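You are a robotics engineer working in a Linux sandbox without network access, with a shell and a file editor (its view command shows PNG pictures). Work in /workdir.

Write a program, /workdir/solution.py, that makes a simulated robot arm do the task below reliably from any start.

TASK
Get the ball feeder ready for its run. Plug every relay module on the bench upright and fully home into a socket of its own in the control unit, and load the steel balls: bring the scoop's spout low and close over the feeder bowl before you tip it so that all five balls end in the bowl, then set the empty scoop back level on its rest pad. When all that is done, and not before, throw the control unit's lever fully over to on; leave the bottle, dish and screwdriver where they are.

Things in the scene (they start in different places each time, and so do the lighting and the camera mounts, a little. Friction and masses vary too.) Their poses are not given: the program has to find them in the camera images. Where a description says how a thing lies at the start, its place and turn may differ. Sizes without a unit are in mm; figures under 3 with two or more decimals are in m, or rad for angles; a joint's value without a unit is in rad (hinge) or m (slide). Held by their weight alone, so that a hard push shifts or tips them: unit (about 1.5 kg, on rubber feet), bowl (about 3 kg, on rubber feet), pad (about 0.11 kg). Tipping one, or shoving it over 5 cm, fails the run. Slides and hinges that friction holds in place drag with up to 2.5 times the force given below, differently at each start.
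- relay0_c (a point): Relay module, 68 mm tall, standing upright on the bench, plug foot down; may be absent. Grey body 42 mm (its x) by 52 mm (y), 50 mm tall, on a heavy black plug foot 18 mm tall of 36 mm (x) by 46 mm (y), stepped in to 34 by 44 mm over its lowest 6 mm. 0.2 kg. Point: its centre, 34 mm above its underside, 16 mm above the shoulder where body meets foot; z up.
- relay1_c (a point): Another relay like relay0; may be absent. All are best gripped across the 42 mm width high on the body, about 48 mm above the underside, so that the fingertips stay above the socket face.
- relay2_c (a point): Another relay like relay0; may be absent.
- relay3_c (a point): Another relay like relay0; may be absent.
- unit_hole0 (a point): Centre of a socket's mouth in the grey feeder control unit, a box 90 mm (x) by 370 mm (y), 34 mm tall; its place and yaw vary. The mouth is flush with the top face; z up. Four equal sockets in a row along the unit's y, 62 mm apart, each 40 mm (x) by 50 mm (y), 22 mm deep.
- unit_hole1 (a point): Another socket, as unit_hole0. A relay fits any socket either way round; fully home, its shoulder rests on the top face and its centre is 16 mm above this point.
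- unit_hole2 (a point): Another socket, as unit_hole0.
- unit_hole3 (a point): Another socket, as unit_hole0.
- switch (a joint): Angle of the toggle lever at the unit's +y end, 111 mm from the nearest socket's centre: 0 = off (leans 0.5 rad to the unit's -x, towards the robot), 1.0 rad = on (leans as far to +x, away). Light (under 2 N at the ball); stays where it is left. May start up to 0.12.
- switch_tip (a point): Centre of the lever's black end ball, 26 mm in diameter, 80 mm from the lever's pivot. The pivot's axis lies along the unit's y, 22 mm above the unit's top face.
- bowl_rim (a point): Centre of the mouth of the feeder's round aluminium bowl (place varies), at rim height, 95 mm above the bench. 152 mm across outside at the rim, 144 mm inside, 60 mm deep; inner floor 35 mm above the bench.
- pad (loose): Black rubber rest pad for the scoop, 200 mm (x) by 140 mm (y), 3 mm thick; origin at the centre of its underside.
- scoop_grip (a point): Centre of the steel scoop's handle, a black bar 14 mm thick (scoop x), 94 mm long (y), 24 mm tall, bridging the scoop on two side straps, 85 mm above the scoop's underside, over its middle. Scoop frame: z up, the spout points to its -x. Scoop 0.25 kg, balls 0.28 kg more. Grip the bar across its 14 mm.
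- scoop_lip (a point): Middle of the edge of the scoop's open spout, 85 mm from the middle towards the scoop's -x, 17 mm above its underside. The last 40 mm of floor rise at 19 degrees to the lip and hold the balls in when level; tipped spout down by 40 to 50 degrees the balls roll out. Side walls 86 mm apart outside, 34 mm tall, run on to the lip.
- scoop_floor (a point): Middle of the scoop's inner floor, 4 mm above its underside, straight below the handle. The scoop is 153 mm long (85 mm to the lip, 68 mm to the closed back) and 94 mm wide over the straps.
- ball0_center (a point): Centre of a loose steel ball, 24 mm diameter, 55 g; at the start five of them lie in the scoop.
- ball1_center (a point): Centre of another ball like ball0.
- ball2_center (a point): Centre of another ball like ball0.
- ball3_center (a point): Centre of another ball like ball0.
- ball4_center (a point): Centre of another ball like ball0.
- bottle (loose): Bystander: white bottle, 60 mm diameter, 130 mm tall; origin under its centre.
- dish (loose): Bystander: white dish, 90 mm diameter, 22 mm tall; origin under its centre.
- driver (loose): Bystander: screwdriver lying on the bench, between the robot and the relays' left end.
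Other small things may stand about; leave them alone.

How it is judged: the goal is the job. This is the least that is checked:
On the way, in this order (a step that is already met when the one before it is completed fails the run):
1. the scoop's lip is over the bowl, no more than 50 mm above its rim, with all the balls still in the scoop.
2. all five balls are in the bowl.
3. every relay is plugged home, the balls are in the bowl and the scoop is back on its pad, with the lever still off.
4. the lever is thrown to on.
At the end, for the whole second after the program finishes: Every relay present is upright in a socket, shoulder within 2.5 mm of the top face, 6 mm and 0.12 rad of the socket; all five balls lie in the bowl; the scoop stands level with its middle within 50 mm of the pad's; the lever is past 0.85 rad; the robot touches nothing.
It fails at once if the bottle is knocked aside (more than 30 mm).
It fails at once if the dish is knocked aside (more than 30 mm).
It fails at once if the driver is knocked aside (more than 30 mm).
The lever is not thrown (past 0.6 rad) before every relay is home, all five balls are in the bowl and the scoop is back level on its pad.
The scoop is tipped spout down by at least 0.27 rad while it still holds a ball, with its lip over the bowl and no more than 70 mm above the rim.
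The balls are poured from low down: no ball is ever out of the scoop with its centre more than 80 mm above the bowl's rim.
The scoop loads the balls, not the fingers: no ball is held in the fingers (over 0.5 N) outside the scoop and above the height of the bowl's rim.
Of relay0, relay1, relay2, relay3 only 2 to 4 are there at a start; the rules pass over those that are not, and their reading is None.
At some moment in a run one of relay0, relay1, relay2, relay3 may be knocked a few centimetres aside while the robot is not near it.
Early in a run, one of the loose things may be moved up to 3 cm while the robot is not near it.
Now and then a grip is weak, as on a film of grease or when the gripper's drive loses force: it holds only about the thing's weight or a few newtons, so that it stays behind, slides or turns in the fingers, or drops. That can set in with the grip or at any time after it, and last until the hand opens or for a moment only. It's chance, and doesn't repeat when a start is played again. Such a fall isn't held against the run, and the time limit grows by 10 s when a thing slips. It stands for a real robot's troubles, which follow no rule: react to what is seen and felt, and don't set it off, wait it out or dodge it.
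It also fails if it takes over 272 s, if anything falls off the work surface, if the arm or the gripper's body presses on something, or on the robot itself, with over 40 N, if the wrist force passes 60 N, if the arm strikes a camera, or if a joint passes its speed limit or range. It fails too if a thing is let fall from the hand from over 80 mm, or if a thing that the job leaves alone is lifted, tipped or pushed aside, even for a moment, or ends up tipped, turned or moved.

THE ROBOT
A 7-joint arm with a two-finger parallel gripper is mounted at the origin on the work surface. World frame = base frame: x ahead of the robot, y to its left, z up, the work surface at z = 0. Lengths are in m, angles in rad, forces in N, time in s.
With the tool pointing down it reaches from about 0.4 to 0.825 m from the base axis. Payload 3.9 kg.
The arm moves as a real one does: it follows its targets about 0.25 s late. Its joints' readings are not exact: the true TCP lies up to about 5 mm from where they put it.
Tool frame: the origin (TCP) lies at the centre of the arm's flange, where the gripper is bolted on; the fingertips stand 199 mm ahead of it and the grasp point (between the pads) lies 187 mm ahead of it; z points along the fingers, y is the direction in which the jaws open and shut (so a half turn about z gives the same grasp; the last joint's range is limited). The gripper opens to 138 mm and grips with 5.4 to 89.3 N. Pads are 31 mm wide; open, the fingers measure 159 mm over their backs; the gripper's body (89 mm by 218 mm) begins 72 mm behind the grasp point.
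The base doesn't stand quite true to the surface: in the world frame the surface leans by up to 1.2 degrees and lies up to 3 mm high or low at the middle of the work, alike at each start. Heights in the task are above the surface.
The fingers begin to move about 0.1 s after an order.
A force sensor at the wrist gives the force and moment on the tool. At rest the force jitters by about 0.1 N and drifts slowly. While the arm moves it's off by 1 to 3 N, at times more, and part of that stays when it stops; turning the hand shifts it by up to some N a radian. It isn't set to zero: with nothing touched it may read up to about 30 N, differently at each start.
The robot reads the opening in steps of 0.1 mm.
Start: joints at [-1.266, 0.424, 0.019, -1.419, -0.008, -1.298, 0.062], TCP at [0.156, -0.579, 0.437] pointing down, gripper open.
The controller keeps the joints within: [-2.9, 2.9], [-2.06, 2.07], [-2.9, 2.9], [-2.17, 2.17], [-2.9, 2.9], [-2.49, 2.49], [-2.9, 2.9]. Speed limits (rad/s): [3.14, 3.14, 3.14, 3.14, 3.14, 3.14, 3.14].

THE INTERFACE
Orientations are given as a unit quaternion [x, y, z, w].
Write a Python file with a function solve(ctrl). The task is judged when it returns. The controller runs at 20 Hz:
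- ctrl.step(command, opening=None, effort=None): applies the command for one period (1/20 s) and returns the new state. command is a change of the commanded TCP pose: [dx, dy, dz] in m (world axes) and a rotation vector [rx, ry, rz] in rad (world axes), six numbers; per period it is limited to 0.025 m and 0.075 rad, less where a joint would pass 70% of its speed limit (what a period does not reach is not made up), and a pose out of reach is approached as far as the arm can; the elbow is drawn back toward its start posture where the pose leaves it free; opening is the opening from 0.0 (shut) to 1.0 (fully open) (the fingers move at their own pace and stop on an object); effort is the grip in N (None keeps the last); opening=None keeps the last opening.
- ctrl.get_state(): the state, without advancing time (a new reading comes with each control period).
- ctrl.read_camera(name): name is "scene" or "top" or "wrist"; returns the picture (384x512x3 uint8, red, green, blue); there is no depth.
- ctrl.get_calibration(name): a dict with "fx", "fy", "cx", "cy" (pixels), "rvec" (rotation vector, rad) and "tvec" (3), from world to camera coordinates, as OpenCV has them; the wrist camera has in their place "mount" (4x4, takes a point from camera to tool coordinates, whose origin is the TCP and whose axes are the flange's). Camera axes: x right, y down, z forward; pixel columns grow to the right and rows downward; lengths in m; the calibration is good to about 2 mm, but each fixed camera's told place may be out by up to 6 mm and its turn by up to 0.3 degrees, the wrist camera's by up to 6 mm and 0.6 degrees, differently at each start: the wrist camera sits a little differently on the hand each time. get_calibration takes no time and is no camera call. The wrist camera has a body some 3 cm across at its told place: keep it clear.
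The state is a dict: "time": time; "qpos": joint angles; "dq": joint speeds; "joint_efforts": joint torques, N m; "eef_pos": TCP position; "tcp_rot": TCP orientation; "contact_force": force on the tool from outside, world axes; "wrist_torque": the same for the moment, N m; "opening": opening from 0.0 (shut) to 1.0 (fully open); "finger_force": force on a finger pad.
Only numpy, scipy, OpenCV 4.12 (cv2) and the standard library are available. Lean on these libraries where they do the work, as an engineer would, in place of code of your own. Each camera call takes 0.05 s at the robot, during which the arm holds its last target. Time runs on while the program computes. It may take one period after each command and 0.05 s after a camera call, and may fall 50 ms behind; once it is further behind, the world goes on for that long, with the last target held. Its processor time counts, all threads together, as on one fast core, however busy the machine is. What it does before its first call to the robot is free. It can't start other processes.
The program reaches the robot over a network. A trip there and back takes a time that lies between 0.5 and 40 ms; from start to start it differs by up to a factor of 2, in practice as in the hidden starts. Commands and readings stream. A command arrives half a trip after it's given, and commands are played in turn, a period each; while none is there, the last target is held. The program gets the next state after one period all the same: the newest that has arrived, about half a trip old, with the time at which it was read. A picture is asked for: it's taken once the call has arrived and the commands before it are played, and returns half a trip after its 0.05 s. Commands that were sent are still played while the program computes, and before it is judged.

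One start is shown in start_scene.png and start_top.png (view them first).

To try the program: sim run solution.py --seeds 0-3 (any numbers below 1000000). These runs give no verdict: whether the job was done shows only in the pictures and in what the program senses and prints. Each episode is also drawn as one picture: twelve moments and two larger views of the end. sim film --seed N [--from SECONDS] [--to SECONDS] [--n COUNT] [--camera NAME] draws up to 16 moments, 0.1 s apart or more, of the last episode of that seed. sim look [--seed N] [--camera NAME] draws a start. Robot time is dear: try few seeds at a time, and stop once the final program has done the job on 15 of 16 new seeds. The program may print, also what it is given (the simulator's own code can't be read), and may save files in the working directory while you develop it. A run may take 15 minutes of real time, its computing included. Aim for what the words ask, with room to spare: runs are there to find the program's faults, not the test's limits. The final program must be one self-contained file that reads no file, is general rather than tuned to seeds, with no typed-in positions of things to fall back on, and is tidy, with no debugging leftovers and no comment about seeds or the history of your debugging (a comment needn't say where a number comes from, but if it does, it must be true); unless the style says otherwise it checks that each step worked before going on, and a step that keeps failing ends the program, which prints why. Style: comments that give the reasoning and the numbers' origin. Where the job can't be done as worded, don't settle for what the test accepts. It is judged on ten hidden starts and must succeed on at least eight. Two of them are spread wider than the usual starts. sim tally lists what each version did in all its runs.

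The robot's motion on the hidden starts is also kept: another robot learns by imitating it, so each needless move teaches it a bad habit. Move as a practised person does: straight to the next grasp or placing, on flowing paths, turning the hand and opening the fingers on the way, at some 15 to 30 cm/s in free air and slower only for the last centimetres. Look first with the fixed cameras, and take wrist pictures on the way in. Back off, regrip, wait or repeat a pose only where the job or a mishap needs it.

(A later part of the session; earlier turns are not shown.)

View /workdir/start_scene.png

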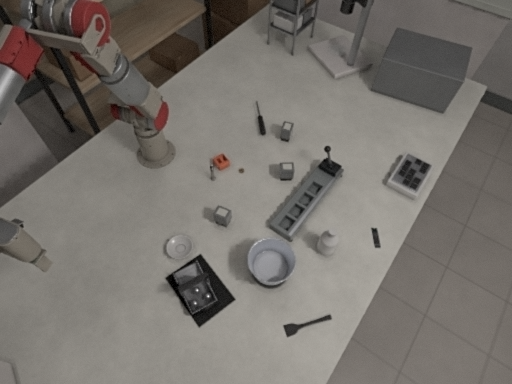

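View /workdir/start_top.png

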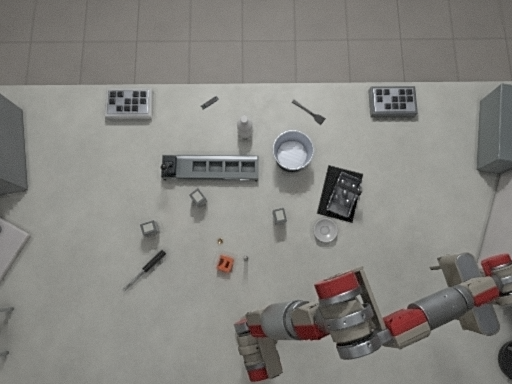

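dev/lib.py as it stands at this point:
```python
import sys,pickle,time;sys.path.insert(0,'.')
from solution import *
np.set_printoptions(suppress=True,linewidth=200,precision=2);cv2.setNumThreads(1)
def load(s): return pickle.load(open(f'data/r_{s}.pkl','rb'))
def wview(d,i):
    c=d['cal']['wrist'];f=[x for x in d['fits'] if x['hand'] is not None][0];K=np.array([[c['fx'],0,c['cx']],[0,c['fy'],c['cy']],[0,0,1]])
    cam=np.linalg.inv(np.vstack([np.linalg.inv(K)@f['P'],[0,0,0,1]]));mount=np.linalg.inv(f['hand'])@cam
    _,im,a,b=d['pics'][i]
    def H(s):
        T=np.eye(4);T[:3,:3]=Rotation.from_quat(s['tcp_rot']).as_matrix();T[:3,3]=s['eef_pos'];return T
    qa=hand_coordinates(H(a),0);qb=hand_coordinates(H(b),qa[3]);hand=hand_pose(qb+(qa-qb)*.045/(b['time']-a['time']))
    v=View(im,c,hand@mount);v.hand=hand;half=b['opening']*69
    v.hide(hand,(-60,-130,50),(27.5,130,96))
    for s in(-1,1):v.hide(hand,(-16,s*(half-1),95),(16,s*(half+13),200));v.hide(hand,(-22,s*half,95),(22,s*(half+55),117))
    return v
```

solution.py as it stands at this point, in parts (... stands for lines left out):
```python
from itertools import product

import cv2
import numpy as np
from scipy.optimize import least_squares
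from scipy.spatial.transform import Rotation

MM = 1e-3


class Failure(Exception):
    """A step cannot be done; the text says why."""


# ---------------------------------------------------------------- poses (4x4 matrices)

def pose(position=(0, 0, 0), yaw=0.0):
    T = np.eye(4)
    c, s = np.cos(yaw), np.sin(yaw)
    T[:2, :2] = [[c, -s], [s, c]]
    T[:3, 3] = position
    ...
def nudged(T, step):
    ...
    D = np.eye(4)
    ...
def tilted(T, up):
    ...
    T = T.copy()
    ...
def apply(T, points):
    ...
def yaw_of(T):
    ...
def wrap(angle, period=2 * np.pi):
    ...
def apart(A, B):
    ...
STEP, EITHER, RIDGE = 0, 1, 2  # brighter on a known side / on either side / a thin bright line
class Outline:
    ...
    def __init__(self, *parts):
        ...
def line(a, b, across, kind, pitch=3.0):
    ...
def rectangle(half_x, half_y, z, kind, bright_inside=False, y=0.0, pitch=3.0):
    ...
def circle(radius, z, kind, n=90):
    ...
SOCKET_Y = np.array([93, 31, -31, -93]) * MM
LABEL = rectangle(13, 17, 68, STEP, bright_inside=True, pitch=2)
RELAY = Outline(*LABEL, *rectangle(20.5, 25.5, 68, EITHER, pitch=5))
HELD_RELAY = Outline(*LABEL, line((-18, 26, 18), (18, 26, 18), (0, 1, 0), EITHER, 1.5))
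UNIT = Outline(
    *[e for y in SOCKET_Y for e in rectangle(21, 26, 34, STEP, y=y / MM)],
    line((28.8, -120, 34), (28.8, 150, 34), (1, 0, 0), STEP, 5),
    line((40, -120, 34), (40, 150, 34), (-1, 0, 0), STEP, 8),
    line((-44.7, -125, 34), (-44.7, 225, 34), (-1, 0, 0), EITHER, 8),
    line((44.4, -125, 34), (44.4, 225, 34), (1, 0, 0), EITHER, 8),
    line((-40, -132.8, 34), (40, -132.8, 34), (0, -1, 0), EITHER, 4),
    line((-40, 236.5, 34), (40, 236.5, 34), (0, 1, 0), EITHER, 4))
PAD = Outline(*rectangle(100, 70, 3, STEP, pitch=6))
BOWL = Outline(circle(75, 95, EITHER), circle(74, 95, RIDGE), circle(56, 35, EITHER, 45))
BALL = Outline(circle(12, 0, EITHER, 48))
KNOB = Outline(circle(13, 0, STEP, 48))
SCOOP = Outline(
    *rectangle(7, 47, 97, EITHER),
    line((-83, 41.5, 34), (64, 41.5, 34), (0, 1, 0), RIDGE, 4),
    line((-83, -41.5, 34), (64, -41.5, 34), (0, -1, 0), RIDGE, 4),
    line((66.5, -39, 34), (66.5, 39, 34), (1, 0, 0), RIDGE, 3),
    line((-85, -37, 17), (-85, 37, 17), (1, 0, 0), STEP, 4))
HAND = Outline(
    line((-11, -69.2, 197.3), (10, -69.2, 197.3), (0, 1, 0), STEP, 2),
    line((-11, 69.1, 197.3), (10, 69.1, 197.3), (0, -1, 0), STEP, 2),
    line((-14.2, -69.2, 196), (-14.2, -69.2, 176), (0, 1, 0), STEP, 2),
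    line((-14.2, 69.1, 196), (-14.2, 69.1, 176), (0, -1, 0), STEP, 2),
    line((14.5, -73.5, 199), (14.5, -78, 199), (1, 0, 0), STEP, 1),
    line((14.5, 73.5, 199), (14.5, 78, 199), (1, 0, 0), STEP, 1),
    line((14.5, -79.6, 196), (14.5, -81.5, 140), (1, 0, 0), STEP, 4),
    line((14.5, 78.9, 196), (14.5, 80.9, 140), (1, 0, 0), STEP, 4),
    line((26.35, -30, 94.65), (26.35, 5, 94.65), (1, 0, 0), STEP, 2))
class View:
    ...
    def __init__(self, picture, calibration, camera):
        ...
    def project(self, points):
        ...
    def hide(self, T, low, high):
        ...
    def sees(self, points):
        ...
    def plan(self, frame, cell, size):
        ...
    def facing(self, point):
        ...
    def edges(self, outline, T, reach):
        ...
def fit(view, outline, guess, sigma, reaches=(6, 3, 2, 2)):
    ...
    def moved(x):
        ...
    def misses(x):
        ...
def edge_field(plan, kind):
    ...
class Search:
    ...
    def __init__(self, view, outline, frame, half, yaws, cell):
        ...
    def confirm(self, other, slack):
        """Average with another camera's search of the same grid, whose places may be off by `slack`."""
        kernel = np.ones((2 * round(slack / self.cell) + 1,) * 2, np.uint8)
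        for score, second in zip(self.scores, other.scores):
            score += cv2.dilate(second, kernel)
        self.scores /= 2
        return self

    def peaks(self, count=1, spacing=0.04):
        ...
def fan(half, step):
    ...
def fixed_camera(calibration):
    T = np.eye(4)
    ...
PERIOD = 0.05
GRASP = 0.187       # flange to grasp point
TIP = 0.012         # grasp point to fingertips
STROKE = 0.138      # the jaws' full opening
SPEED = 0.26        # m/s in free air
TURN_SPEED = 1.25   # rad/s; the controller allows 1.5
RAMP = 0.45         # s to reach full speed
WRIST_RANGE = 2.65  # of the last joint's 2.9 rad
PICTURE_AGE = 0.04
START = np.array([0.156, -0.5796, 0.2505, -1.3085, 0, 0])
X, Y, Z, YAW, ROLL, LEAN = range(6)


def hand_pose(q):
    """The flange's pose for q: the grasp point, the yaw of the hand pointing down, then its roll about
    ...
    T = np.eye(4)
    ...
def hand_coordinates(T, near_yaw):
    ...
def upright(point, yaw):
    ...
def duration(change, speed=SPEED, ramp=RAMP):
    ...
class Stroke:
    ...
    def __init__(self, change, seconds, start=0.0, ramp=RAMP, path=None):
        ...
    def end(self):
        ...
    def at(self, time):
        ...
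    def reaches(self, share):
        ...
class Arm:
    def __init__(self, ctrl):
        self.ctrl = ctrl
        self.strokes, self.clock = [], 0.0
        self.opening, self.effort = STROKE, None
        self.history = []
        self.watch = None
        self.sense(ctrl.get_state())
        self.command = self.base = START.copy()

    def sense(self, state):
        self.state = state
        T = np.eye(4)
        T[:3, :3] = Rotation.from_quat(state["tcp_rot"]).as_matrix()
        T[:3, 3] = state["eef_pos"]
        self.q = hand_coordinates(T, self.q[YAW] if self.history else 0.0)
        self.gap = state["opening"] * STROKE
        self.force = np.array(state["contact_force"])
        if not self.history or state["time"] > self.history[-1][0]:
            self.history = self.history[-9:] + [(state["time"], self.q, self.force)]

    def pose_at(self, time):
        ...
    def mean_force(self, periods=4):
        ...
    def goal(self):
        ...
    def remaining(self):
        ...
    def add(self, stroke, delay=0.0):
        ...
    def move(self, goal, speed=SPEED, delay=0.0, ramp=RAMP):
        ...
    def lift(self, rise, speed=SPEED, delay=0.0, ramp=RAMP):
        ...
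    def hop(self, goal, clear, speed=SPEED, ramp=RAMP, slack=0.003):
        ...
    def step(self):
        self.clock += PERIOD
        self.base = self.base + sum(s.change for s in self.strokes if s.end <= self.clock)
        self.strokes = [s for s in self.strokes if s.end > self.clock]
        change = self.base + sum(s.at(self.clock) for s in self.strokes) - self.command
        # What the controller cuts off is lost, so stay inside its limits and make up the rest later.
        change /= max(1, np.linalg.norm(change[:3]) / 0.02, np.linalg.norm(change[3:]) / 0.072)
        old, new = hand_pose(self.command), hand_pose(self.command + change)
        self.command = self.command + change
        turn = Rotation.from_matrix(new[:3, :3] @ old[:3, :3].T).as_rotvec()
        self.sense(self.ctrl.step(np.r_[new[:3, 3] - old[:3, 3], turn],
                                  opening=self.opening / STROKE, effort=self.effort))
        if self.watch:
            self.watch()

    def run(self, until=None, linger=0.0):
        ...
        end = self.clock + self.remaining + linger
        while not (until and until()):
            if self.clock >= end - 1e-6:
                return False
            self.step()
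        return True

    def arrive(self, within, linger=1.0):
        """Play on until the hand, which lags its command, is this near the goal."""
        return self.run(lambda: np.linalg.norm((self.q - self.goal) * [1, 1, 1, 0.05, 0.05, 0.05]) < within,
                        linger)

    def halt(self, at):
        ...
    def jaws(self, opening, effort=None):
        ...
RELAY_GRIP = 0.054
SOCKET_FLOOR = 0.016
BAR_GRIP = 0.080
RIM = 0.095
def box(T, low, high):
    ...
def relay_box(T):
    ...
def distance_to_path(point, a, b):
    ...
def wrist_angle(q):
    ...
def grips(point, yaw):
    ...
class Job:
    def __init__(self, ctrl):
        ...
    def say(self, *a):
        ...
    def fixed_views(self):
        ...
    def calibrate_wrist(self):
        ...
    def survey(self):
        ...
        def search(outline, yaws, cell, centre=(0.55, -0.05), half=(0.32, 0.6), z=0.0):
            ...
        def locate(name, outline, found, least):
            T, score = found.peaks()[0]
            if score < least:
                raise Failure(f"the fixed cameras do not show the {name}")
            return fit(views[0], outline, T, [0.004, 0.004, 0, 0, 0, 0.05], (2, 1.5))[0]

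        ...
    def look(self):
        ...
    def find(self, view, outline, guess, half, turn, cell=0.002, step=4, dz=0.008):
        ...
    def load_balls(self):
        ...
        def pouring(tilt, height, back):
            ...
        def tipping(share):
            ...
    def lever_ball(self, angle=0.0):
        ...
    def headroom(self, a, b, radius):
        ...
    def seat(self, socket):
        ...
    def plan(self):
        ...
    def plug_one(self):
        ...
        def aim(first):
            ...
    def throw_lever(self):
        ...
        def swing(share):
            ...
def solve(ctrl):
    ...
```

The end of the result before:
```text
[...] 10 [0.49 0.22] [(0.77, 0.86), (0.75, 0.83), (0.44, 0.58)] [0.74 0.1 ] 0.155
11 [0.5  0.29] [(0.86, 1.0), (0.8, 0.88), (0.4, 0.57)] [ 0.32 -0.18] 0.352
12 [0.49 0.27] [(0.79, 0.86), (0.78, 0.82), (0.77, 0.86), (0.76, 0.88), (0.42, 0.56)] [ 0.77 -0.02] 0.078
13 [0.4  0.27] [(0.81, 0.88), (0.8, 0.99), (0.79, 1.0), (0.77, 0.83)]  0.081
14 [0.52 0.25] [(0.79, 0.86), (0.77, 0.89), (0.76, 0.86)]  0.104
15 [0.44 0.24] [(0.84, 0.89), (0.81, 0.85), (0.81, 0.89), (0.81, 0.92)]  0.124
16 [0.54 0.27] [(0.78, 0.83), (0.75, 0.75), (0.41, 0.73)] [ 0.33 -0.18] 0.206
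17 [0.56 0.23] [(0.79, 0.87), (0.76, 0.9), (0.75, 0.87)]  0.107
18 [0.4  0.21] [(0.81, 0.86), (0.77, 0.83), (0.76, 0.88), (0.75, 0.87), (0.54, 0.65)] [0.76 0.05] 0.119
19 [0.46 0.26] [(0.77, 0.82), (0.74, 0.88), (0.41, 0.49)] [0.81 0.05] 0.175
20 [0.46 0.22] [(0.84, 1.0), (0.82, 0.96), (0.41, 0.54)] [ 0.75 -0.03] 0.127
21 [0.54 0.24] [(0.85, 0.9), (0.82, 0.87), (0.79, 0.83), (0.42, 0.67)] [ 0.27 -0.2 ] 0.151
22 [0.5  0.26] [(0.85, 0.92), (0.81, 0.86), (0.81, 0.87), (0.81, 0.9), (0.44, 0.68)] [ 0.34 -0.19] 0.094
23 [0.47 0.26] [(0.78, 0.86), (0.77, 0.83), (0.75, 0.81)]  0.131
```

```bash
cd /workdir; cat > dev/a.py <<'E'
from lib import *
ring=np.vstack([e[0] for e in rectangle(17,21.5,68,0)]);lab=np.vstack([e[0] for e in rectangle(7,10,68,0)])
def val(v,T,P):
    return np.median(cv2.remap(v.grey,v.project(apply(T,P))[None].astype('f4'),None,1))
G=[];B=[]
for s in range(24):
    d=pickle.load(open(f'data/s_{s}.pkl','rb'));V=[View(d[n],d[n+'_cal'],fixed_camera(d[n+'_cal'])) for n in('top','scene')]
    def se(o,y,c,sl=.012):
        a,b=(Search(v,o,pose((.55,-.05,0)),(.32,.6),y,c) for v in V);return a.confirm(b,sl)
    pad=se(PAD,fan(90,7.5),.006).peaks()[0][0];unit=se(UNIT,fan(45,3),.005).peaks()[0][0];b=se(BOWL,[0],.003).peaks(2,.06);R=[]
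    for T,score in se(RELAY,fan(90,15)[1:],.003,.021).peaks(20):
        if (abs(apply(np.linalg.inv(pad),T[:3,3])[:2])<[.12,.09]).all() or (abs(apply(np.linalg.inv(unit),T[:3,3])[:2]-[0,.052])<[.055,.195]).all() or apart(T,b[0][0])<.09 or np.hypot(*T[:2,3])>.83:continue
        T2,sup=fit(V[0],RELAY,T,[.003,.003,0,0,0,.15],(1.5,1.5));T3,s3=Search(V[1],RELAY,T2,.025,fan(15,7.5),.0015).peaks()[0];s2=Search(V[0],RELAY,T2,.003,fan(8,4),.0015).peaks()[0][1]
        (G if score>.6 else B).append([s,score,s2,s3,val(V[0],T2,lab)/val(V[0],T2,ring),val(V[1],T3,lab)/val(V[1],T3,ring),apart(T2,T3)*1e3,*T2[:2,3]])
G=np.array(G);B=np.array(B);print(len(G),G.min(0),G.max(0),'\n',B.max(0));print(G[np.argsort(G[:,1])[:5]]);print(B[np.argsort(-B[:,1])[:8]])
E
python3 dev/a.py
```

```text
69 [ 0.    0.67  0.66  0.4   1.26  1.07  0.    0.32 -0.1 ] [23.    0.86  0.88  0.81  1.83  1.68 16.22  0.55  0.37] 
 [23.    0.6   0.81  0.76  1.59  1.6  35.02  0.81  0.37]
[[ 5.    0.67  0.8   0.4   1.64  1.07  5.41  0.45  0.19]
 [ 9.    0.71  0.78  0.49  1.55  1.23 13.58  0.46  0.07]
 [ 5.    0.72  0.73  0.52  1.6   1.12  4.24  0.48  0.11]
 [ 5.    0.74  0.78  0.56  1.65  1.18  2.12  0.54  0.05]
 [17.    0.75  0.73  0.61  1.54  1.26 12.09  0.41  0.15]]
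[[ 0.    0.6   0.81  0.35  1.59  1.19 15.    0.42  0.19]
 [ 2.    0.57  0.29  0.75  1.15  1.55 28.18  0.48  0.01]
 [18.    0.54  0.3   0.46  1.12  1.27  7.5   0.76  0.05]
 [13.    0.54  0.33  0.69  1.15  1.38 31.21  0.42  0.33]
 [ 3.    0.52  0.41  0.39  1.15  1.11 18.06  0.28 -0.21]
 [ 2.    0.48  0.36  0.42  1.2   1.15 20.01  0.31 -0.23]
 [13.    0.48  0.36  0.41  1.15  1.12 25.68  0.28 -0.25]
 [ 1.    0.48  0.19  0.76  0.97  1.46 24.05  0.43  0.07]]
```

```bash
cd /workdir; python3 - <<'E'
def sub(f,a,b):
    s=open(f).read();assert a in s,(f,a);open(f,'w').write(s.replace(a,b))
sub('dev/p1.py','''        """Average with another camera's search of the same grid, whose places may be off by `slack`."""
        kernel = np.ones((2 * round(slack / self.cell) + 1,) * 2, np.uint8)
        for score, second in zip(self.scores, other.scores):
            score += cv2.dilate(second, kernel)
        self.scores /= 2
''','''        """Blend in a poorer camera's search of the same grid, whose places may be off by `slack`."""
        kernel = np.ones((2 * round(slack / self.cell) + 1,) * 2, np.uint8)
        for score, second in zip(self.scores, other.scores):
            score += 0.3 * (cv2.dilate(second, kernel) - score)
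''')
sub('dev/p1.py','''# ---------------------------------------------------------------- poses''','''class Mishap(Exception):
    """A thing was lost from the hand, or the hand ran into something; the step is worth another try."""


# ---------------------------------------------------------------- poses''')
p='dev/p2.py'
s=open(p).read()
s=s.replace('PICTURE_AGE = 0.04','PICTURE_AGE = 0.045')
s=s.replace("self.watch = None\n","self.holding = None\n        self.guarded_from = 0.0\n")
s=s.replace('''        if self.watch:
            self.watch()
''','''        if self.holding and self.gap < self.holding - 0.006:
            self.holding = None
            self.halt(self.command)
            raise Mishap("it slipped out of the fingers")
        push = self.force - np.median([force for _, _, force in self.history], axis=0)
        if np.linalg.norm(push) > BUMP and self.clock > self.guarded_from:
            self.guarded_from = self.clock + 1.0
            self.halt(self.q + np.r_[0.006 * push / np.linalg.norm(push), 0, 0, 0])
            raise Mishap("the hand ran into something")
''')
s=s.replace('self.history[-9:]','self.history[-19:]').replace('START =','BUMP = 18.0\nSTART =')
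a=s.index('    def arrive(');b=s.index('    def halt(')
s=s[:a]+'''    def over(self, goal, within):
        """Whether the hand has kept this near the vertical through the goal for the last three readings."""
        return all(np.linalg.norm((q - goal) * [1, 1, 0, 0.03, 0.05, 0.05]) < within
                   for _, q, _ in self.history[-3:])

    def line_up(self, goal, within, speed):
        """Come down to `goal`, just above a tight place, and return as soon as the hand is in line with
        it: normally while it is still on its way down, so that the next stroke joins on."""
        self.move(np.r_[goal[:2], self.goal[Z], goal[3:]], 0.08)
        self.move(goal, speed)
        if not self.run(lambda: self.remaining < 0.35 and self.over(goal, within), 2.5):
            # A standing error means the controller's target is not where it is thought to be.
            self.command = self.command + (self.q - goal) * [1, 1, 0, 1, 1, 1]
            if not self.run(lambda: self.over(goal, 1.5 * within), 2.5):
                raise Failure("the arm does not reach its target")

    def arrive(self, within, linger=1.0):
        """Play on until the hand, which lags its command, is this near the goal."""
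        return self.run(lambda: np.linalg.norm((self.q - self.goal)[:3]) < within, linger)

    def feel_down(self, goal, speed, touch):
        """Go slowly down to the goal, but stop at an upward force of `touch`. Returns the force met, or None."""
        rest = self.mean_force(3)
        self.move(goal, speed, ramp=0.25)
        if not self.run(lambda: self.force[2] - rest[2] > touch, 0.5):
            return None
        self.halt(np.r_[goal[:2], self.q[Z], goal[3:]])
        return self.force - rest

    def grip(self, width, effort):
        """Shut the jaws on a thing of this width and watch it from then on."""
        self.opening, self.effort = 0.0, effort
        self.run(lambda: self.state["finger_force"] > 0.6 * effort or self.gap < width - 0.006
                 or abs(self.gap - width) < 0.001 and self.state["finger_force"] > 1, 1.0)
        if abs(self.gap - width) > 0.004:
            raise Mishap(f"the jaws shut to {self.gap / MM:.0f} mm instead of {width / MM:.0f}")
        self.holding = width

    def release(self, opening):
        clear = min(self.gap + 0.008, opening - 0.002)
        self.holding, self.opening = None, opening
        self.run(lambda: self.gap > clear, 1.0)

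'''+s[b:]
s=s[:s.index('\n    def jaws(')]
open(p,'w').write(s)
E
cat > dev/p3.py <<'E'


# ---------------------------------------------------------------- the job

RELAY_GRIP = 0.054
HIGH_GRIP = 0.070
RELAY_TOP = 0.068
SEATED = 0.016
BAR_GRIP = 0.080
RIM = 0.095
TRIES = 4


def gripping(T, height, near_yaw):
    """The hand straight above a thing, its jaws along the thing's x, the grasp point `height` up its z."""
    hand = T @ hand_pose(upright((0, 0, height), np.pi / 2))
    if abs(wrap(yaw_of(hand) - near_yaw)) > np.pi / 2:
        hand = hand @ pose(yaw=np.pi)
    return hand_coordinates(hand, near_yaw)


def facing_camera(T, q):
    """Of a relay's two equal poses, the one whose +y side faces the camera of the hand at q."""
    return T if T[:3, 1] @ hand_pose(q)[:3, 0] > 0 else T @ pose(yaw=np.pi)


def hand_yaws(T):
    """The yaws at which the jaws lie along a thing's x and the last joint is well inside its range. That
    joint reads 0.09 rad when the hand's x points away from the base."""
    yaws = yaw_of(T) + np.pi / 2 + np.pi * np.arange(-3, 3)
    return yaws[abs(np.arctan2(T[1, 3], T[0, 3]) - yaws + 0.09) < WRIST_RANGE]


def raised(q, rise):
    return q + [0, 0, rise, 0, 0, 0]


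def distance_to_path(point, a, b):
    along = np.clip((point - a) @ (b - a) / ((b - a) @ (b - a) + 1e-9), 0, 1)
    return np.linalg.norm(point - a - along * (b - a))


class Bench:
    """The bench's plane in the arm's own coordinates, from the heights at which things are seen to stand."""

    def __init__(self):
        # Height 0 +- 4 mm and slopes 0 +- 0.015 until something is measured, to +- 1.5 mm.
        self.rows = [[1 / 0.004, 0, 0, 0], [0, 1 / 0.015, 0, 0], [0, 0, 1 / 0.015, 0]]
        self.plane = np.zeros(3)

    def note(self, T):
        x, y, z = T[:3, 3]
        self.rows.append(np.array([1, x - 0.55, y, z]) / 0.0015)
        rows = np.array(self.rows)
        self.plane = np.linalg.lstsq(rows[:, :3], rows[:, 3], rcond=None)[0]

    def lay(self, T, height=0.0):
        """The pose at T's place and yaw that stands square on the bench, `height` above it."""
        x, y = T[:2, 3]
        z = self.plane @ [1, x - 0.55, y] + height
        return self.square(pose((x, y, z), yaw_of(T)))

    def square(self, T):
        return tilted(T, np.r_[-self.plane[1:], 1])


class Job:
    def __init__(self, ctrl):
        self.ctrl = ctrl
        self.calibration = {name: ctrl.get_calibration(name) for name in ("top", "scene", "wrist")}
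        self.bench = Bench()
        self.plugged = set()
        self.survey()
        self.calibrate_wrist()
        self.arm = Arm(ctrl)
        self.clear = 0.0

    def say(self, *a):  # DEV
        print("%.2f" % self.ctrl.get_state()["time"], *[np.round(np.array(x, float), 4) if not isinstance(x, str) else x for x in a])  # DEV

    # ------------------------------------------------------------ looking

    def survey(self):
        views = [View(self.ctrl.read_camera(name), self.calibration[name], fixed_camera(self.calibration[name]))
                 for name in ("top", "scene")]

        def search(outline, yaws, cell, frame=pose((0.55, -0.03, 0)), half=(0.32, 0.62)):
            top, scene = (Search(view, outline, frame, half, yaws, cell) for view in views)
            return top.confirm(scene, 0.015)

        def locate(name, outline, least, *where):
            T, score = search(outline, *where).peaks()[0]
            if score < least:
                raise Failure(f"the fixed cameras do not show the {name}")
            return fit(views[0], outline, T, [0.004, 0.004, 0, 0, 0, 0.05], (2, 1.5))[0]

        self.pad = locate("pad", PAD, 0.6, fan(90, 7.5)[1:], 0.006)
        self.unit = locate("control unit", UNIT, 0.55, fan(45, 3), 0.005)
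        self.bowl = locate("bowl", BOWL, 0.25, [0], 0.003)
        self.scoop = locate("scoop", SCOOP, 0.3, fan(68, 4), 0.0025, pose(self.pad[:3, 3] + [0, 0, 0.003]), 0.06)
        self.loose = []
        for T, score in search(RELAY, fan(90, 15)[1:], 0.003).peaks(20):
            on_pad = (abs(apply(np.linalg.inv(self.pad), T[:3, 3])[:2]) < [0.12, 0.09]).all()
            on_unit = (abs(apply(np.linalg.inv(self.unit), T[:3, 3])[:2] - [0, 0.052]) < [0.055, 0.195]).all()
            if on_pad or on_unit or apart(T, self.bowl) < 0.09 or np.hypot(*T[:2, 3]) > 0.83:
                continue
            self.say("cand", score, T[:2, 3]) if score > 0.4 else None  # DEV
            if score > 0.55 and len(self.loose) < 4:
                self.loose.append(fit(views[0], RELAY, T, [0.003, 0.003, 0, 0, 0, 0.15], (1.5, 1.5))[0])
        if len(self.loose) < 2:
            raise Failure("the fixed cameras show fewer than two relays")
        self.say("survey", *[np.r_[T[:2, 3], yaw_of(T)] for T in [self.pad, self.scoop, self.bowl, self.unit] + self.loose])  # DEV

    def calibrate_wrist(self):
        calibration = self.calibration["wrist"]
        told = np.array(calibration["mount"])
        view = View(self.ctrl.read_camera("wrist"), calibration, told)
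        camera = pose(told[:3, 3])
        outline = Outline((HAND.points - told[:3, 3], HAND.along, HAND.across, HAND.kind))
        seen, support = fit(view, outline, camera, [0.003] * 3 + [0.005] * 3, (32, 14, 8, 4, 2, 2, 1.5))
        if support < 0.7:
            raise Failure("the wrist camera does not show the fingers clearly")
        self.mount = camera @ np.linalg.inv(seen) @ told
        self.say("mount", (self.mount - told)[:3, 3], support)  # DEV

    def look(self):
        arm = self.arm
        picture = self.ctrl.read_camera("wrist")
        arm.sense(self.ctrl.get_state())
        hand = arm.pose_at(arm.state["time"] - PICTURE_AGE)
        view = View(picture, self.calibration["wrist"], hand @ self.mount)
        view.hand = hand
        half = arm.gap / 2 / MM
        view.hide(hand, (-60, -130, 50), (27.5, 130, 96))
        for side in (-1, 1):
            view.hide(hand, (-16, side * (half - 1), 95), (16, side * (half + 13), 200))
            view.hide(hand, (-22, side * half, 95), (22, side * (half + 55), 117))
        return view

    def shift_unseen(self, error):
        """The fixed cameras err alike for things near each other: pass on what the wrist camera found."""
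        if np.linalg.norm(error[:2]) < 0.016:
            shift = pose((*error[:2], 0))
            self.loose = [shift @ T for T in self.loose]
            if not self.plugged:
                self.unit, self.bowl = shift @ self.unit, shift @ self.bowl

    def in_hand(self, view, outline, held, tilt_axis):
        """Where a held thing is in the hand now. The pads fix its x and its turn about y and z; under a weak
        grip it can slide along y and z and swing about x."""
        T, support = fit(view, outline, view.hand @ held, [0.001, 0.003, 0.003, tilt_axis, 0, 0.01])
        if support < 0.6:
            guesses = [nudged(view.hand @ held @ pose((0, 0, 0.06 - sunk)), [0, 0, 0, swing, 0, 0]) @ pose((0, 0, -0.06))
                       for sunk in np.arange(-0.008, 0.033, 0.008) for swing in fan(40, 10)]
            guess = max((Search(view, outline, G, (0.002, 0.03), [0], 0.001).peaks()[0] for G in guesses),
                        key=lambda peak: peak[1])[0]
            T, support = fit(view, outline, guess, [0.001, 0.003, 0.005, 0.1, 0, 0.01])
            self.say("slid in hand", (np.linalg.inv(view.hand @ held) @ T)[:3, 3], support)  # DEV
            if support < 0.5:
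                return held
        self.say("held", (np.linalg.inv(view.hand) @ T)[:3, 3], (np.linalg.inv(view.hand) @ T)[0, 2], support)  # DEV
        return np.linalg.inv(view.hand) @ T

    def retry(self, name, step):
        for _ in range(TRIES):
            try:
                return step()
            except Mishap as mishap:
                print(f"{name}: {mishap}")
                self.troubled = True
        raise Failure(f"{name} failed {TRIES} times")

    # ------------------------------------------------------------ the balls

    def take_scoop(self):
        arm = self.arm
        rough = self.bench.lay(self.scoop, 0.003)
        arm.opening = 0.06
        arm.hop(gripping(rough, 0.165, yaw_of(rough) - np.pi / 2), 0.14)
        arm.run()
        view = self.look()
        guess = Search(view, SCOOP, rough, 0.045, fan(16, 4), 0.002).peaks()[0][0]
        self.scoop, support = fit(view, SCOOP, guess, [0.004, 0.004, 0.008, 0, 0, 0.05])
        self.say("scoop", self.scoop[:3, 3] - rough[:3, 3], support)  # DEV
        if support < 0.45:
            raise Failure("the wrist camera does not show the scoop")
        self.bench.note(self.scoop @ pose((0, 0, -0.003)))
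        self.shift_unseen(self.scoop[:3, 3] - rough[:3, 3])
        grip = gripping(self.scoop, BAR_GRIP, arm.goal[YAW])
        arm.line_up(raised(grip, 0.04), 0.008, 0.15)
        arm.move(grip, 0.12)
        arm.arrive(0.004)
        arm.grip(0.014, 70)
        return np.linalg.inv(hand_pose(arm.q)) @ self.scoop

    def pour(self, held):
        arm = self.arm
        self.bowl = self.bench.lay(self.bowl)
        azimuth = np.arctan2(self.bowl[1, 3], self.bowl[0, 3])
        side = self.scoop[:2, 3] - self.bowl[:2, 3]
        heading = np.clip(np.arctan2(side[1], side[0]), azimuth - 0.95, azimuth - 0.6)

        def pouring(share):
            lip = pose(self.bowl[:3, 3] + [0, 0, RIM + 0.038 - 0.028 * share], heading) @ pose((0.018, 0, 0))
            scoop = nudged(lip, [0, 0, 0, 0, -0.84 * share, 0]) @ pose((0.085, 0, -0.017))
            return hand_coordinates(scoop @ np.linalg.inv(held), heading - np.pi / 2)

        arm.hop(pouring(0), pouring(0)[Z] - 0.015, 0.2, 0.6, 0.01)
        arm.run(lambda: arm.q[Z] > pouring(0)[Z] - 0.09)
        held = self.in_hand(self.look(), SCOOP, held, 0.02)
        arm.move(pouring(0), 0.1)
        arm.run()
        view = self.look()
        held = self.in_hand(view, SCOOP, held, 0.02)
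        view.hide(view.hand @ held, (-87, -48, 0), (70, 48, 36))
        guess = Search(view, BOWL, self.bowl, 0.04, [0], 0.002).peaks()[0][0]
        bowl, support = fit(view, BOWL, guess, [0.003, 0.003, 0.002, 0, 0, 0], (4, 2, 2))
        self.say("bowl", bowl[:3, 3] - self.bowl[:3, 3], support)  # DEV
        if support < 0.3:
            raise Failure("the wrist camera does not show the bowl under the spout")
        self.bowl = bowl
        level, tipped = pouring(0), pouring(1)
        arm.move(level, 0.08)
        arm.run(lambda: arm.over(level, 0.015), 1.0)
        arm.add(Stroke(tipped - level, 2.1, path=lambda share: pouring(share) - level))
        arm.run(linger=0.6)
        self.look()
        arm.add(Stroke(level - tipped, 1.4, path=lambda share: pouring(1 - share) - tipped))
        arm.run(lambda: arm.remaining < 0.35)
        return self.in_hand(self.look(), SCOOP, held, 0.02)

    def rest_scoop(self, held):
        arm = self.arm
        self.pad = self.bench.lay(self.pad)

        def resting():
            return hand_coordinates(self.pad @ pose((0, 0, 0.003)) @ np.linalg.inv(held), arm.goal[YAW])

        across = arm.hop(raised(resting(), 0.06), arm.goal[Z] - 0.015, slack=0.02)
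        arm.run(lambda: arm.clock > across.start + across.reaches(0.6))
        self.look()  # DEV
        arm.run(lambda: arm.remaining < 0.2)
        view = self.look()
        held = self.in_hand(view, SCOOP, held, 0.02)
        view.hide(view.hand @ held, (-87, -48, 0), (70, 48, 36))
        guess = Search(view, PAD, self.pad, 0.045, fan(12, 4), 0.003).peaks()[0][0]
        pad, support = fit(view, PAD, guess, [0.004, 0.004, 0, 0, 0, 0.05])
        self.say("pad", pad[:3, 3] - self.pad[:3, 3], support)  # DEV
        if support > 0.5:
            self.pad = pad
        arm.line_up(raised(resting(), 0.012), 0.01, 0.12)
        arm.run(lambda: arm.remaining < 0.1)
        met = arm.feel_down(raised(resting(), -0.006), 0.03, 3.0)
        self.say("set", (arm.q - resting())[:3], met if met is not None else "none")  # DEV
        arm.release(0.06)
        self.scoop = hand_pose(arm.q) @ held
        self.clear = self.scoop[2, 3] + 0.097 + TIP + 0.01

    def load_balls(self):
        self.rest_scoop(self.pour(self.take_scoop()))

    # ------------------------------------------------------------ the relays

    def knob(self, angle=0.0):
        return apply(self.unit, [0.08 * np.sin(angle - 0.5), 0.204, 0.056 + 0.08 * np.cos(angle - 0.5)])

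    def seat(self, socket):
        return self.unit @ pose((0, SOCKET_Y[socket], SEATED))

    def headroom(self, a, b, radius):
        things = [(self.bowl[:2, 3], 0.076, RIM), (self.knob()[:2], 0.02, 0.143)]
        return self.bench.lay(self.unit)[2, 3] + max([SEATED + RELAY_TOP] + [
            top for at, size, top in things if distance_to_path(at, a[:2], b[:2]) < radius + size + 0.015])

    def finger_room(self, relay):
        """The free width beside the relay's gripped faces, on the tighter side."""
        round_ = circle(1, 0, EITHER, 48)[2]
        rim = np.vstack([edge[0] for edge in rectangle(21, 26, 0, EITHER)])
        others = [T for T in self.loose if apart(T, relay) > 0.03] + [self.seat(s) for s in self.plugged]
        points = np.vstack([self.bowl[:3, 3] + 0.076 * round_, self.knob() + 0.013 * round_]
                           + [apply(T, rim) for T in others])
        x, y, _ = abs(apply(np.linalg.inv(pose(relay[:3, 3], yaw_of(relay))), points)).T
        return x[y < 0.02].min(initial=1.0) - 0.021

    def choose_socket(self, pick):
        free = [s for s in range(4) if s not in self.plugged]
        options = []
        for socket in {free[0], free[-1]}:
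            for yaw in hand_yaws(self.seat(socket)):
                ahead = socket + (-1 if np.sin(yaw - yaw_of(self.unit)) > 0 else 1)
                place = gripping(self.seat(socket), 0, yaw)
                options.append((duration(place - pick) + 2 * (ahead in self.plugged) + 0.5 * (ahead < 0), socket, yaw))
        return min(options)

    def choose_relay(self):
        options = []
        for i, relay in enumerate(self.loose):
            for yaw in hand_yaws(relay):
                pick = gripping(relay, 0, yaw)
                cost = duration((pick - self.arm.goal) * [1, 1, 0, 1, 0, 0]) + self.choose_socket(pick)[0]
                options.append((cost + 4 * relay[1, 3] + 10 * (self.finger_room(relay) < 0.021), i, yaw))
        return min(options)[1:]

    def sight_relays(self, view, rough):
        """Look for standing relays around where one is expected; bring the list of loose ones up to date."""
        seen = []
        for guess, score in Search(view, RELAY, rough, 0.09, fan(90, 15)[1:], 0.0025).peaks(3):
            if score > 0.35:
                T, support = fit(view, RELAY, guess, [0.003, 0.003, 0.006, 0, 0, 0.15], (5, 3, 2))
                self.say("  cand", T[:3, 3] - rough[:3, 3], score, support)  # DEV
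                if support > 0.65 and all(apart(T, self.seat(s)) > 0.04 for s in self.plugged):
                    seen.append(T)
        found = {}
        if seen:
            rows, columns = linear_sum_assignment([[apart(a, b) ** 2 for b in seen] for a in self.loose])
            found = {i: seen[j] for i, j in zip(rows, columns) if apart(self.loose[i], seen[j]) < 0.1}
        return found

    def take_relay(self):
        arm = self.arm
        i, yaw = self.choose_relay()
        rough = self.bench.lay(self.loose[i])
        hover = gripping(rough, 0.125, yaw)
        arm.hop(hover, max(self.clear, self.headroom(arm.goal, hover, 0.05) + TIP + 0.008))
        arm.run(lambda: arm.q[Z] > self.clear)
        arm.opening = 0.066
        arm.run(linger=0.1)
        found = self.sight_relays(self.look(), rough)
        if i not in found:
            raise Mishap("the relay is not where it was")
        relay = found[i]
        self.shift_unseen(relay[:3, 3] - rough[:3, 3])
        for k, T in found.items():
            self.loose[k] = T
        self.bench.note(relay)
        relay = self.bench.square(relay)
        grip = gripping(relay, RELAY_GRIP, yaw)
        knob = apply(np.linalg.inv(hand_pose(grip)), self.knob())
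        if abs(knob[0]) < 0.08 and abs(knob[1]) < 0.13:
            grip = gripping(relay, HIGH_GRIP, yaw)
        slack = np.clip((self.finger_room(relay) - 0.013) / 2, 0.003, 0.012)
        arm.opening = 0.042 + 2 * slack
        self.say("relay", relay[:3, 3] - rough[:3, 3], "slack", slack, "grip", grip[Z] - relay[2, 3])  # DEV
        arm.line_up(np.r_[grip[:2], relay[2, 3] + RELAY_TOP + TIP + 0.008, grip[3:]], max(slack / 2, 0.002), 0.15)
        arm.move(grip, 0.12)
        arm.arrive(0.004)
        arm.grip(0.042, 45)
        self.loose.pop(i)
        held = np.linalg.inv(hand_pose(arm.q)) @ facing_camera(relay, grip)
        return held

    def sight_unit(self, view, relay, first):
        for T in [relay] + [self.seat(s) for s in self.plugged]:
            if T is not None:
                view.hide(T, (-22, -27, 18), (22, 27, 69))
        guess = self.bench.square(self.unit)
        if first:
            guess = Search(view, UNIT, self.bench.lay(guess), 0.04, fan(2, 2), 0.002).peaks()[0][0]
        unit, support = fit(view, UNIT, guess, [0.003, 0.003, 0.003, 0, 0, 0.015], (5, 3, 2, 2))
        self.say("unit", unit[:3, 3] - self.unit[:3, 3], yaw_of(unit) - yaw_of(self.unit), support, "z", unit[2, 3])  # DEV
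        if support < 0.5:
            return False
        self.unit = unit
        return True

    def plug(self, held):
        arm = self.arm
        _, socket, yaw = self.choose_socket(arm.goal)
        start = arm.goal

        def above(height):
            seat = facing_camera(self.seat(socket), upright(np.zeros(3), yaw))
            return hand_coordinates(seat @ pose((0, 0, height)) @ np.linalg.inv(held), yaw)

        def aim(first=False):
            nonlocal held
            view = self.look()
            held = self.in_hand(view, Outline(*LABEL), held, 0)
            if not self.sight_unit(view, view.hand @ held, first):
                raise Failure("the wrist camera does not show the sockets")

        if not self.plugged:
            self.unit = self.bench.lay(self.unit)
        hang = held[2, 3] - GRASP
        arm.hop(above(0.088), self.headroom(start, above(0), 0.036) + hang + 0.004)
        arm.run(lambda: arm.q[Z] > start[Z] + 0.02)
        held = self.in_hand(self.look(), HELD_RELAY, held, 0.01)
        arm.run(linger=0.1)
        aim(not self.plugged)
        self.bench.note(self.unit)
        arm.line_up(above(0.076), 0.007, 0.1)
        arm.move(above(0.03), 0.12)
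        arm.run(linger=0.05)
        offset = np.zeros(6)
        for _ in range(TRIES):
            aim()
            arm.line_up(above(0.023) + offset, 0.0012, 0.04)
            met = arm.feel_down(above(-0.005) + offset, 0.035, 4.0)
            held = self.in_hand(self.look(), Outline(*LABEL), held, 0)
            short = apply(np.linalg.inv(self.seat(socket)) @ hand_pose(arm.q) @ held, [0, 0, 0])
            self.say("home", short, met if met is not None else "none")  # DEV
            if short[2] < 0.006:
                break
            if met is not None and np.hypot(*met[:2]) > 0.7:
                offset[:2] += 0.0015 * met[:2] / np.hypot(*met[:2])
            arm.move(above(0.026) + offset, 0.08)
            arm.arrive(0.002)
        else:
            raise Failure("a relay does not go into its socket")
        PROBE(self, socket, above) if "PROBE" in globals() else None  # DEV
        arm.release(0.06)
        self.plugged.add(socket)
        self.clear = self.seat(socket)[2, 3] + RELAY_TOP + TIP + 0.008

    # ------------------------------------------------------------ the lever

    def lever_angle(self, view):
        def score(angle):
            return Search(view, KNOB, view.facing(self.knob(angle)), 0.006, [0], 0.001).peaks()[0]
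        guess, best = max((score(angle) for angle in np.arange(0, 1.01, 0.125)), key=lambda peak: peak[1])
        seen = fit(view, KNOB, guess, [0.002, 0.002, 0, 0, 0, 0], (3, 2))[0]
        x, y, z = apply(np.linalg.inv(self.unit), seen[:3, 3])
        self.say("knob", x, y, z, best)  # DEV
        return np.arctan2(x, z - 0.056) + 0.5 if best > 0.4 else None

    def throw_lever(self):
        arm = self.arm
        yaw = min(hand_yaws(pose(self.knob(), yaw_of(self.unit))), key=lambda yaw: abs(yaw - arm.goal[YAW]))

        def at(angle, ahead=0.0, rise=0.0):
            return upright(self.knob(angle) + ahead * self.unit[:3, 0] + [0, 0, rise + 0.002], yaw)

        arm.hop(at(0, rise=0.05), at(0, rise=0.035)[Z], slack=0.02)
        arm.run(lambda: arm.q[Z] > self.clear)
        arm.opening = 0.044
        arm.run(linger=0.05)
        view = self.look()
        self.sight_unit(view, None, False)
        angle = self.lever_angle(view)
        self.say("lever", angle)  # DEV
        arm.line_up(at(angle, 0.003, 0.03), 0.004, 0.1)
        arm.move(at(angle, 0.003), 0.1)
        arm.run(lambda: arm.remaining < 0.15)
        begin = arm.goal

        def swing(share):
            return at(angle + share * (0.88 - angle), 0.003 + 0.006 * min(1, 3 * share)) - begin

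        arm.add(Stroke(swing(1), 1.4, path=swing))
        arm.run(lambda: arm.remaining < 0.25)
        arm.move(at(1.0, 0.009), 0.02, ramp=0.25)
        arm.run(linger=0.4)
        arm.move(at(1.0, 0.002), 0.05)
        arm.lift(0.06, delay=0.25)
        arm.run(linger=0.2)
        view = self.look()
        self.say("lever", self.lever_angle(view))  # DEV


def solve(ctrl):
    cv2.setNumThreads(1)
    try:
        job = Job(ctrl)
        job.load_balls()
        while job.loose:
            job.retry("Plugging a relay", lambda: job.plug(job.take_relay()))
        job.throw_lever()
    except Failure as failure:
        print("Stopped:", failure)
E
sed -i 's/import least_squares/import least_squares, linear_sum_assignment/' dev/p1.py
cat > dev/probe.py <<'E'


def PROBE(job, socket, above):
    arm=job.arm; c=above(0.005); arm.move(c,0.03); arm.run(linger=.6); out=[]
    for ax in (0,1):
        ends=[]
        for sg in (-1,1):
            d=job.unit[:3,ax]*sg; f0=arm.mean_force(3)
            arm.move(c+np.r_[d*0.007,0,0,0],0.006,ramp=.1); arm.run(lambda:(f0-arm.force)@d>1.5,.8)
            ends.append((arm.q-c)[:3]@job.unit[:3,ax]*1e3); arm.halt(arm.command); arm.move(c,0.03); arm.run(linger=.6)
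        out.append(ends)
    print('PROBE',np.round(out,1).tolist(),'centre',np.mean(out,1).round(1),'yaw',round(c[3],1))
    arm.feel_down(above(-.005),.03,4)
E
cat > dev/go.sh <<'E'
#!/bin/bash
cd /workdir; cat dev/p1.py dev/p2.py dev/p3.py > solution.py
one(){ s=$1; (cat solution.py $X dev/rec.py; echo "SEED=$s") > dev/run_$s.py; sim run dev/run_$s.py --seeds $s > data/o_$s.txt 2>&1; rm dev/run_$s.py; }
n=0; for s in "$@"; do one $s & n=$((n+1)); [ $((n%3)) = 0 ] && wait; done; wait
for s in "$@"; do grep -E "${G:-.}" data/o_$s.txt; done; true
E
time X=dev/probe.py dev/go.sh 13 19
```

```text
seed 13: ran (103.92 s, 1.6 s of it while the program computed)
  peaks (forces smoothed over 0.04 s; joint_speed as a share of its limit): {'wrist_N': 15.94, 'joint_speed': 0.57}
  printed:
    1.32 cand 0.8185 [0.55  0.183]
    1.32 cand 0.8003 [0.391 0.36 ]
    1.32 cand 0.7982 [0.451 0.309]
    1.32 cand 0.7669 [0.52  0.087]
    1.32 cand 0.477 [ 0.28  -0.252]
    1.32 cand 0.4128 [0.343 0.306]
    1.32 survey [ 0.4803 -0.454  -0.1089] [ 0.4668 -0.4533 -0.1652] [ 0.4241 -0.1485 -0.0557] [ 0.6544  0.0647 -0.0435] [0.5495 0.1826 0.2529] [ 0.3909  0.3605 -0.2205] [ 0.4519  0.3077 -0.4792] [0.5203 0.0866 0.6883]
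    1.40 mount [ 0.0009 -0.0023  0.0025] 0.9894
    3.23 scoop [-0.0008 -0.0017 -0.0012] 0.8488
    6.00 slid in hand [ 0.0004  0.0002 -0.0012] 0.5882
    6.00 held [-1.000e-04 -9.000e-04  2.685e-01] 0.017 0.5882
    7.58 held [ 2.000e-04 -5.000e-04  2.691e-01] 0.0134 0.7373
    7.58 bowl [-0.0042  0.0037  0.0018] 0.7929
    11.59 held [-2.000e-04 -0.000e+00  2.684e-01] 0.0186 0.6838
    13.05 held [-0.0004 -0.0007  0.2711] 0.0157 0.7034
    13.05 pad [-0.0007 -0.0004 -0.    ] 0.8358
    14.65 set [-0.0026 -0.0042 -0.0014] [-0.2881  0.1851  4.062 ]
    17.78   cand [-0.0056  0.0032  0.0027] 0.9666 0.9405
    17.78   cand [ 0.1187 -0.0093  0.0041] 0.6077 0.3452
    17.78   cand [ 0.0545 -0.0458  0.0053] 0.4638 0.4048
    17.78 relay [-0.0056  0.0032  0.0027] slack 0.012 grip 0.054
    22.67 held [ 0.0018 -0.0003  0.2398] -0.0135 1.0
    23.79 held [7.000e-04 1.000e-04 2.423e-01] -0.0135 1.0
    23.79 unit [-0.0005 -0.0004  0.0067] 0.0097 0.8175 z 0.0088
    24.93 held [6.000e-04 1.000e-04 2.426e-01] -0.0135 1.0
    24.93 unit [ 0.0011 -0.0008  0.0008] 0.0021 0.9652 z 0.0096
    27.11 held [6.000e-04 2.000e-04 2.424e-01] -0.0135 1.0
    27.11 home [-0.0001 -0.0001 -0.0052] none
    PROBE [[-3.6, -2.0], [-0.1, 0.1]] centre [-2.8  0. ] yaw -1.6
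    38.53   cand [ 0.0011 -0.0014  0.0013] 0.9376 0.9405
    38.53   cand [ 0.0455 -0.0388  0.0087] 0.404 0.4405
    38.53   cand [ 0.027  -0.0805  0.0066] 0.399 0.3333
    38.53 relay [ 0.0011 -0.0014  0.0013] slack 0.012 grip 0.07
    40.52 held [-2.000e-04 -4.000e-04  2.574e-01] 0.0038 1.0
    41.55 held [-0.0003 -0.0004  0.2578] 0.0038 1.0
    41.55 unit [ 0.0024  0.0018 -0.0017] -0.007 0.8723 z 0.0079
    42.73 held [-0.0003 -0.0004  0.2579] 0.0038 1.0
    42.73 unit [ 0.     -0.0022  0.0009] 0.0014 0.8852 z 0.0088
    44.61 held [-0.0004 -0.0003  0.258 ] 0.0038 1.0
    44.61 home [-0.0001  0.     -0.0024] [-2.2685 -0.3313  8.7773]
    PROBE [[-0.2, 2.6], [-1.7, 2.7]] centre [1.2 0.5] yaw -1.6
    57.04   cand [ 0.06   -0.0539  0.0029] 0.9298 0.9881
    57.04   cand [-0.0005 -0.0005 -0.0007] 0.7208 0.881
    57.04   cand [-0.0017 -0.0783  0.0055] 0.4366 0.2976
    57.04 relay [-0.0005 -0.0005 -0.0007] slack 0.0101 grip 0.054
    59.12 held [-0.0011  0.      0.2411] 0.0157 0.9605
    61.30 held [-9.000e-04 -1.000e-04  2.408e-01] 0.0157 0.9231
    61.30 unit [0.0006 0.0014 0.0005] -0.0006 0.9831 z 0.0093
    62.48 held [-0.001  -0.      0.2412] 0.0157 0.8462
    62.48 unit [-0.0004 -0.0008 -0.0005] 0.004 0.9739 z 0.0088
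    64.56 held [-0.0011  0.      0.2413] 0.0157 0.8269
    64.56 home [-0.0001  0.     -0.0047] none
    PROBE [[-2.9, -0.5], [-0.3, -0.4]] centre [-1.7 -0.3] yaw -1.6
    77.59   cand [-0.0001  0.0009  0.0037] 0.9529 0.9881
    77.59   cand [ 0.0113 -0.0507 -0.0019] 0.4287 0.2658
    77.59 relay [-0.0001  0.0009  0.0037] slack 0.012 grip 0.054
    79.62 held [ 1.000e-04 -7.000e-04  2.417e-01] 0.0039 1.0
    82.35 held [-1.000e-03 -2.000e-04  2.439e-01] 0.0039 1.0
    82.35 unit [-0.0003 -0.0003  0.0024] 0.0055 0.8481 z 0.0112
    83.53 held [-1.200e-03 -1.000e-04  2.444e-01] 0.0039 1.0
    83.53 unit [ 0.0004 -0.0004 -0.0015] -0.0028 0.95 z 0.0097
    85.32 held [-1.300e-03 -1.000e-04  2.446e-01] 0.0039 1.0
    85.32 home [-0.0001  0.     -0.0051] [-0.411   0.5357  4.5594]
    PROBE [[-2.7, 1.0], [-0.3, -0.2]] centre [-0.9 -0.3] yaw -1.6
    97.80 unit [-0.0012 -0.0002  0.0029] -0.003 0.9277 z 0.0127
    97.80 knob -0.0331 0.2041 0.1256 0.9644
    97.80 lever 0.0556
    102.53 knob 0.0395 0.2033 0.1258 0.903
    102.53 lever 1.0154
seed 13 drawn, picture: /workdir/pics/film_34_13.png
1 run
seed 19: ran (42.03 s, 1.16 s of it while the program computed)
  peaks (forces smoothed over 0.04 s; joint_speed as a share of its limit): {'wrist_N': 8.0, 'joint_speed': 0.4}
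  printed:
    Traceback (most recent call last):
      File "/workdir/dev/run_19.py", line 1016, in solve
        try: _solve(W())
             ~~~~~~^^^^^
      File "/workdir/dev/run_19.py", line 979, in solve
        job.retry("Plugging a relay", lambda: job.plug(job.take_relay()))
        ~~~~~~~~~^^^^^^^^^^^^^^^^^^^^^^^^^^^^^^^^^^^^^^^^^^^^^^^^^^^^^^^^
      File "/workdir/dev/run_19.py", line 680, in retry
        return step()
      File "/workdir/dev/run_19.py", line 979, in <lambda>
        job.retry("Plugging a relay", lambda: job.plug(job.take_relay()))
                                                       ~~~~~~~~~~~~~~^^
      File "/workdir/dev/run_19.py", line 834, in take_relay
        i, yaw = self.choose_relay()
                 ~~~~~~~~~~~~~~~~~^^
      File "/workdir/dev/run_19.py", line 815, in choose_relay
        return min(options)[1:]
               ~~~^^^^^^^^^
    ValueError: min() iterable argument is empty
    1.24 cand 0.787 [0.409 0.138]
    1.24 cand 0.7681 [0.427 0.312]
    1.24 cand 0.4071 [0.811 0.051]
    1.24 survey [ 0.5882 -0.315   0.3635] [ 0.5819 -0.3126  0.4415] [ 0.5969 -0.1441  0.    ] [ 0.5195  0.1005 -0.0877] [0.4084 0.1387 0.8617] [0.4258 0.312  1.6682]
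    1.32 mount [ 0.0019  0.003  -0.0004] 1.0
    3.79 scoop [ 0.0017 -0.0053 -0.0017] 0.7486
    6.22 held [ 0.0003 -0.0022  0.2671] -0.0028 0.7265
    7.99 held [ 0.0006 -0.0012  0.2651] -0.0019 0.6667
    7.99 bowl [-0.0026  0.0041 -0.0001] 0.6457
    11.89 held [ 2.000e-04 -6.000e-04  2.662e-01] -0.0002 0.6195
    13.55 held [ 2.000e-04 -1.000e-03  2.663e-01] 0.0069 0.7719
    13.55 pad [-0.0012 -0.0064 -0.    ] 1.0
    15.00 set [-0.0003 -0.0003  0.0024] [-0.8144 -0.7377  4.0631]
    17.93   cand [ 0.1048 -0.01   -0.0034] 0.6627 0.2738
    17.93   cand [-0.0375 -0.0127  0.0032] 0.6147 0.9322
    17.93   cand [0.0468 0.0645 0.0018] 0.3906 0.3768
    17.93 relay [-0.0375 -0.0127  0.0032] slack 0.012 grip 0.054
    20.71 held [ 0.0016 -0.0004  0.2401] -0.0079 1.0
    22.03 held [ 0.0018 -0.0004  0.2401] -0.0079 1.0
    22.03 unit [-0.005   0.0017  0.0054] 0.004 0.9633 z 0.0072
    23.61 held [ 0.0018 -0.0004  0.24  ] -0.0079 1.0
    23.61 unit [0.0002 0.0002 0.0001] 0.0025 0.9188 z 0.0073
    25.38 held [ 0.0017 -0.0004  0.24  ] -0.0079 1.0
    25.38 home [-0.0002  0.0003 -0.002 ] [-0.6658  0.7001  5.8144]
    PROBE [[-2.7, 1.7], [2.4, 2.7]] centre [-0.5  2.6] yaw -1.7
    38.86   cand [-0.005   0.003  -0.0014] 0.9388 0.9643
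    38.86   cand [0.0602 0.0622 0.004 ] 0.4092 0.3095
    38.86   cand [ 0.0722 -0.0528  0.0015] 0.3999 0.2262
    38.91 relay [-0.005   0.003  -0.0014] slack 0.012 grip 0.07
    Plugging a relay: it slipped out of the fingers
    Traceback (most recent call last):
      File "/workdir/dev/run_19.py", line 1016, in solve
        try: _solve(W())
             ~~~~~~^^^^^
      File "/workdir/dev/run_19.py", line 979, in solve
        job.retry("Plugging a relay", lambda: job.plug(job.take_relay()))
        ~~~~~~~~~^^^^^^^^^^^^^^^^^^^^^^^^^^^^^^^^^^^^^^^^^^^^^^^^^^^^^^^^
      File "/workdir/dev/run_19.py", line 680, in retry
        return step()
      File "/workdir/dev/run_19.py", line 979, in <lambda>
        job.retry("Plugging a relay", lambda: job.plug(job.take_relay()))
                                                       ~~~~~~~~~~~~~~^^
      File "/workdir/dev/run_19.py", line 834, in take_relay
        i, yaw = self.choose_relay()
                 ~~~~~~~~~~~~~~~~~^^
      File "/workdir/dev/run_19.py", line 815, in choose_relay
        return min(options)[1:]
               ~~~^^^^^^^^^
    ValueError: min() iterable argument is empty
seed 19 drawn, picture: /workdir/pics/film_33_19.png
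1 run

real	2m27.117s
user	0m0.073s
sys	0m0.033s
```

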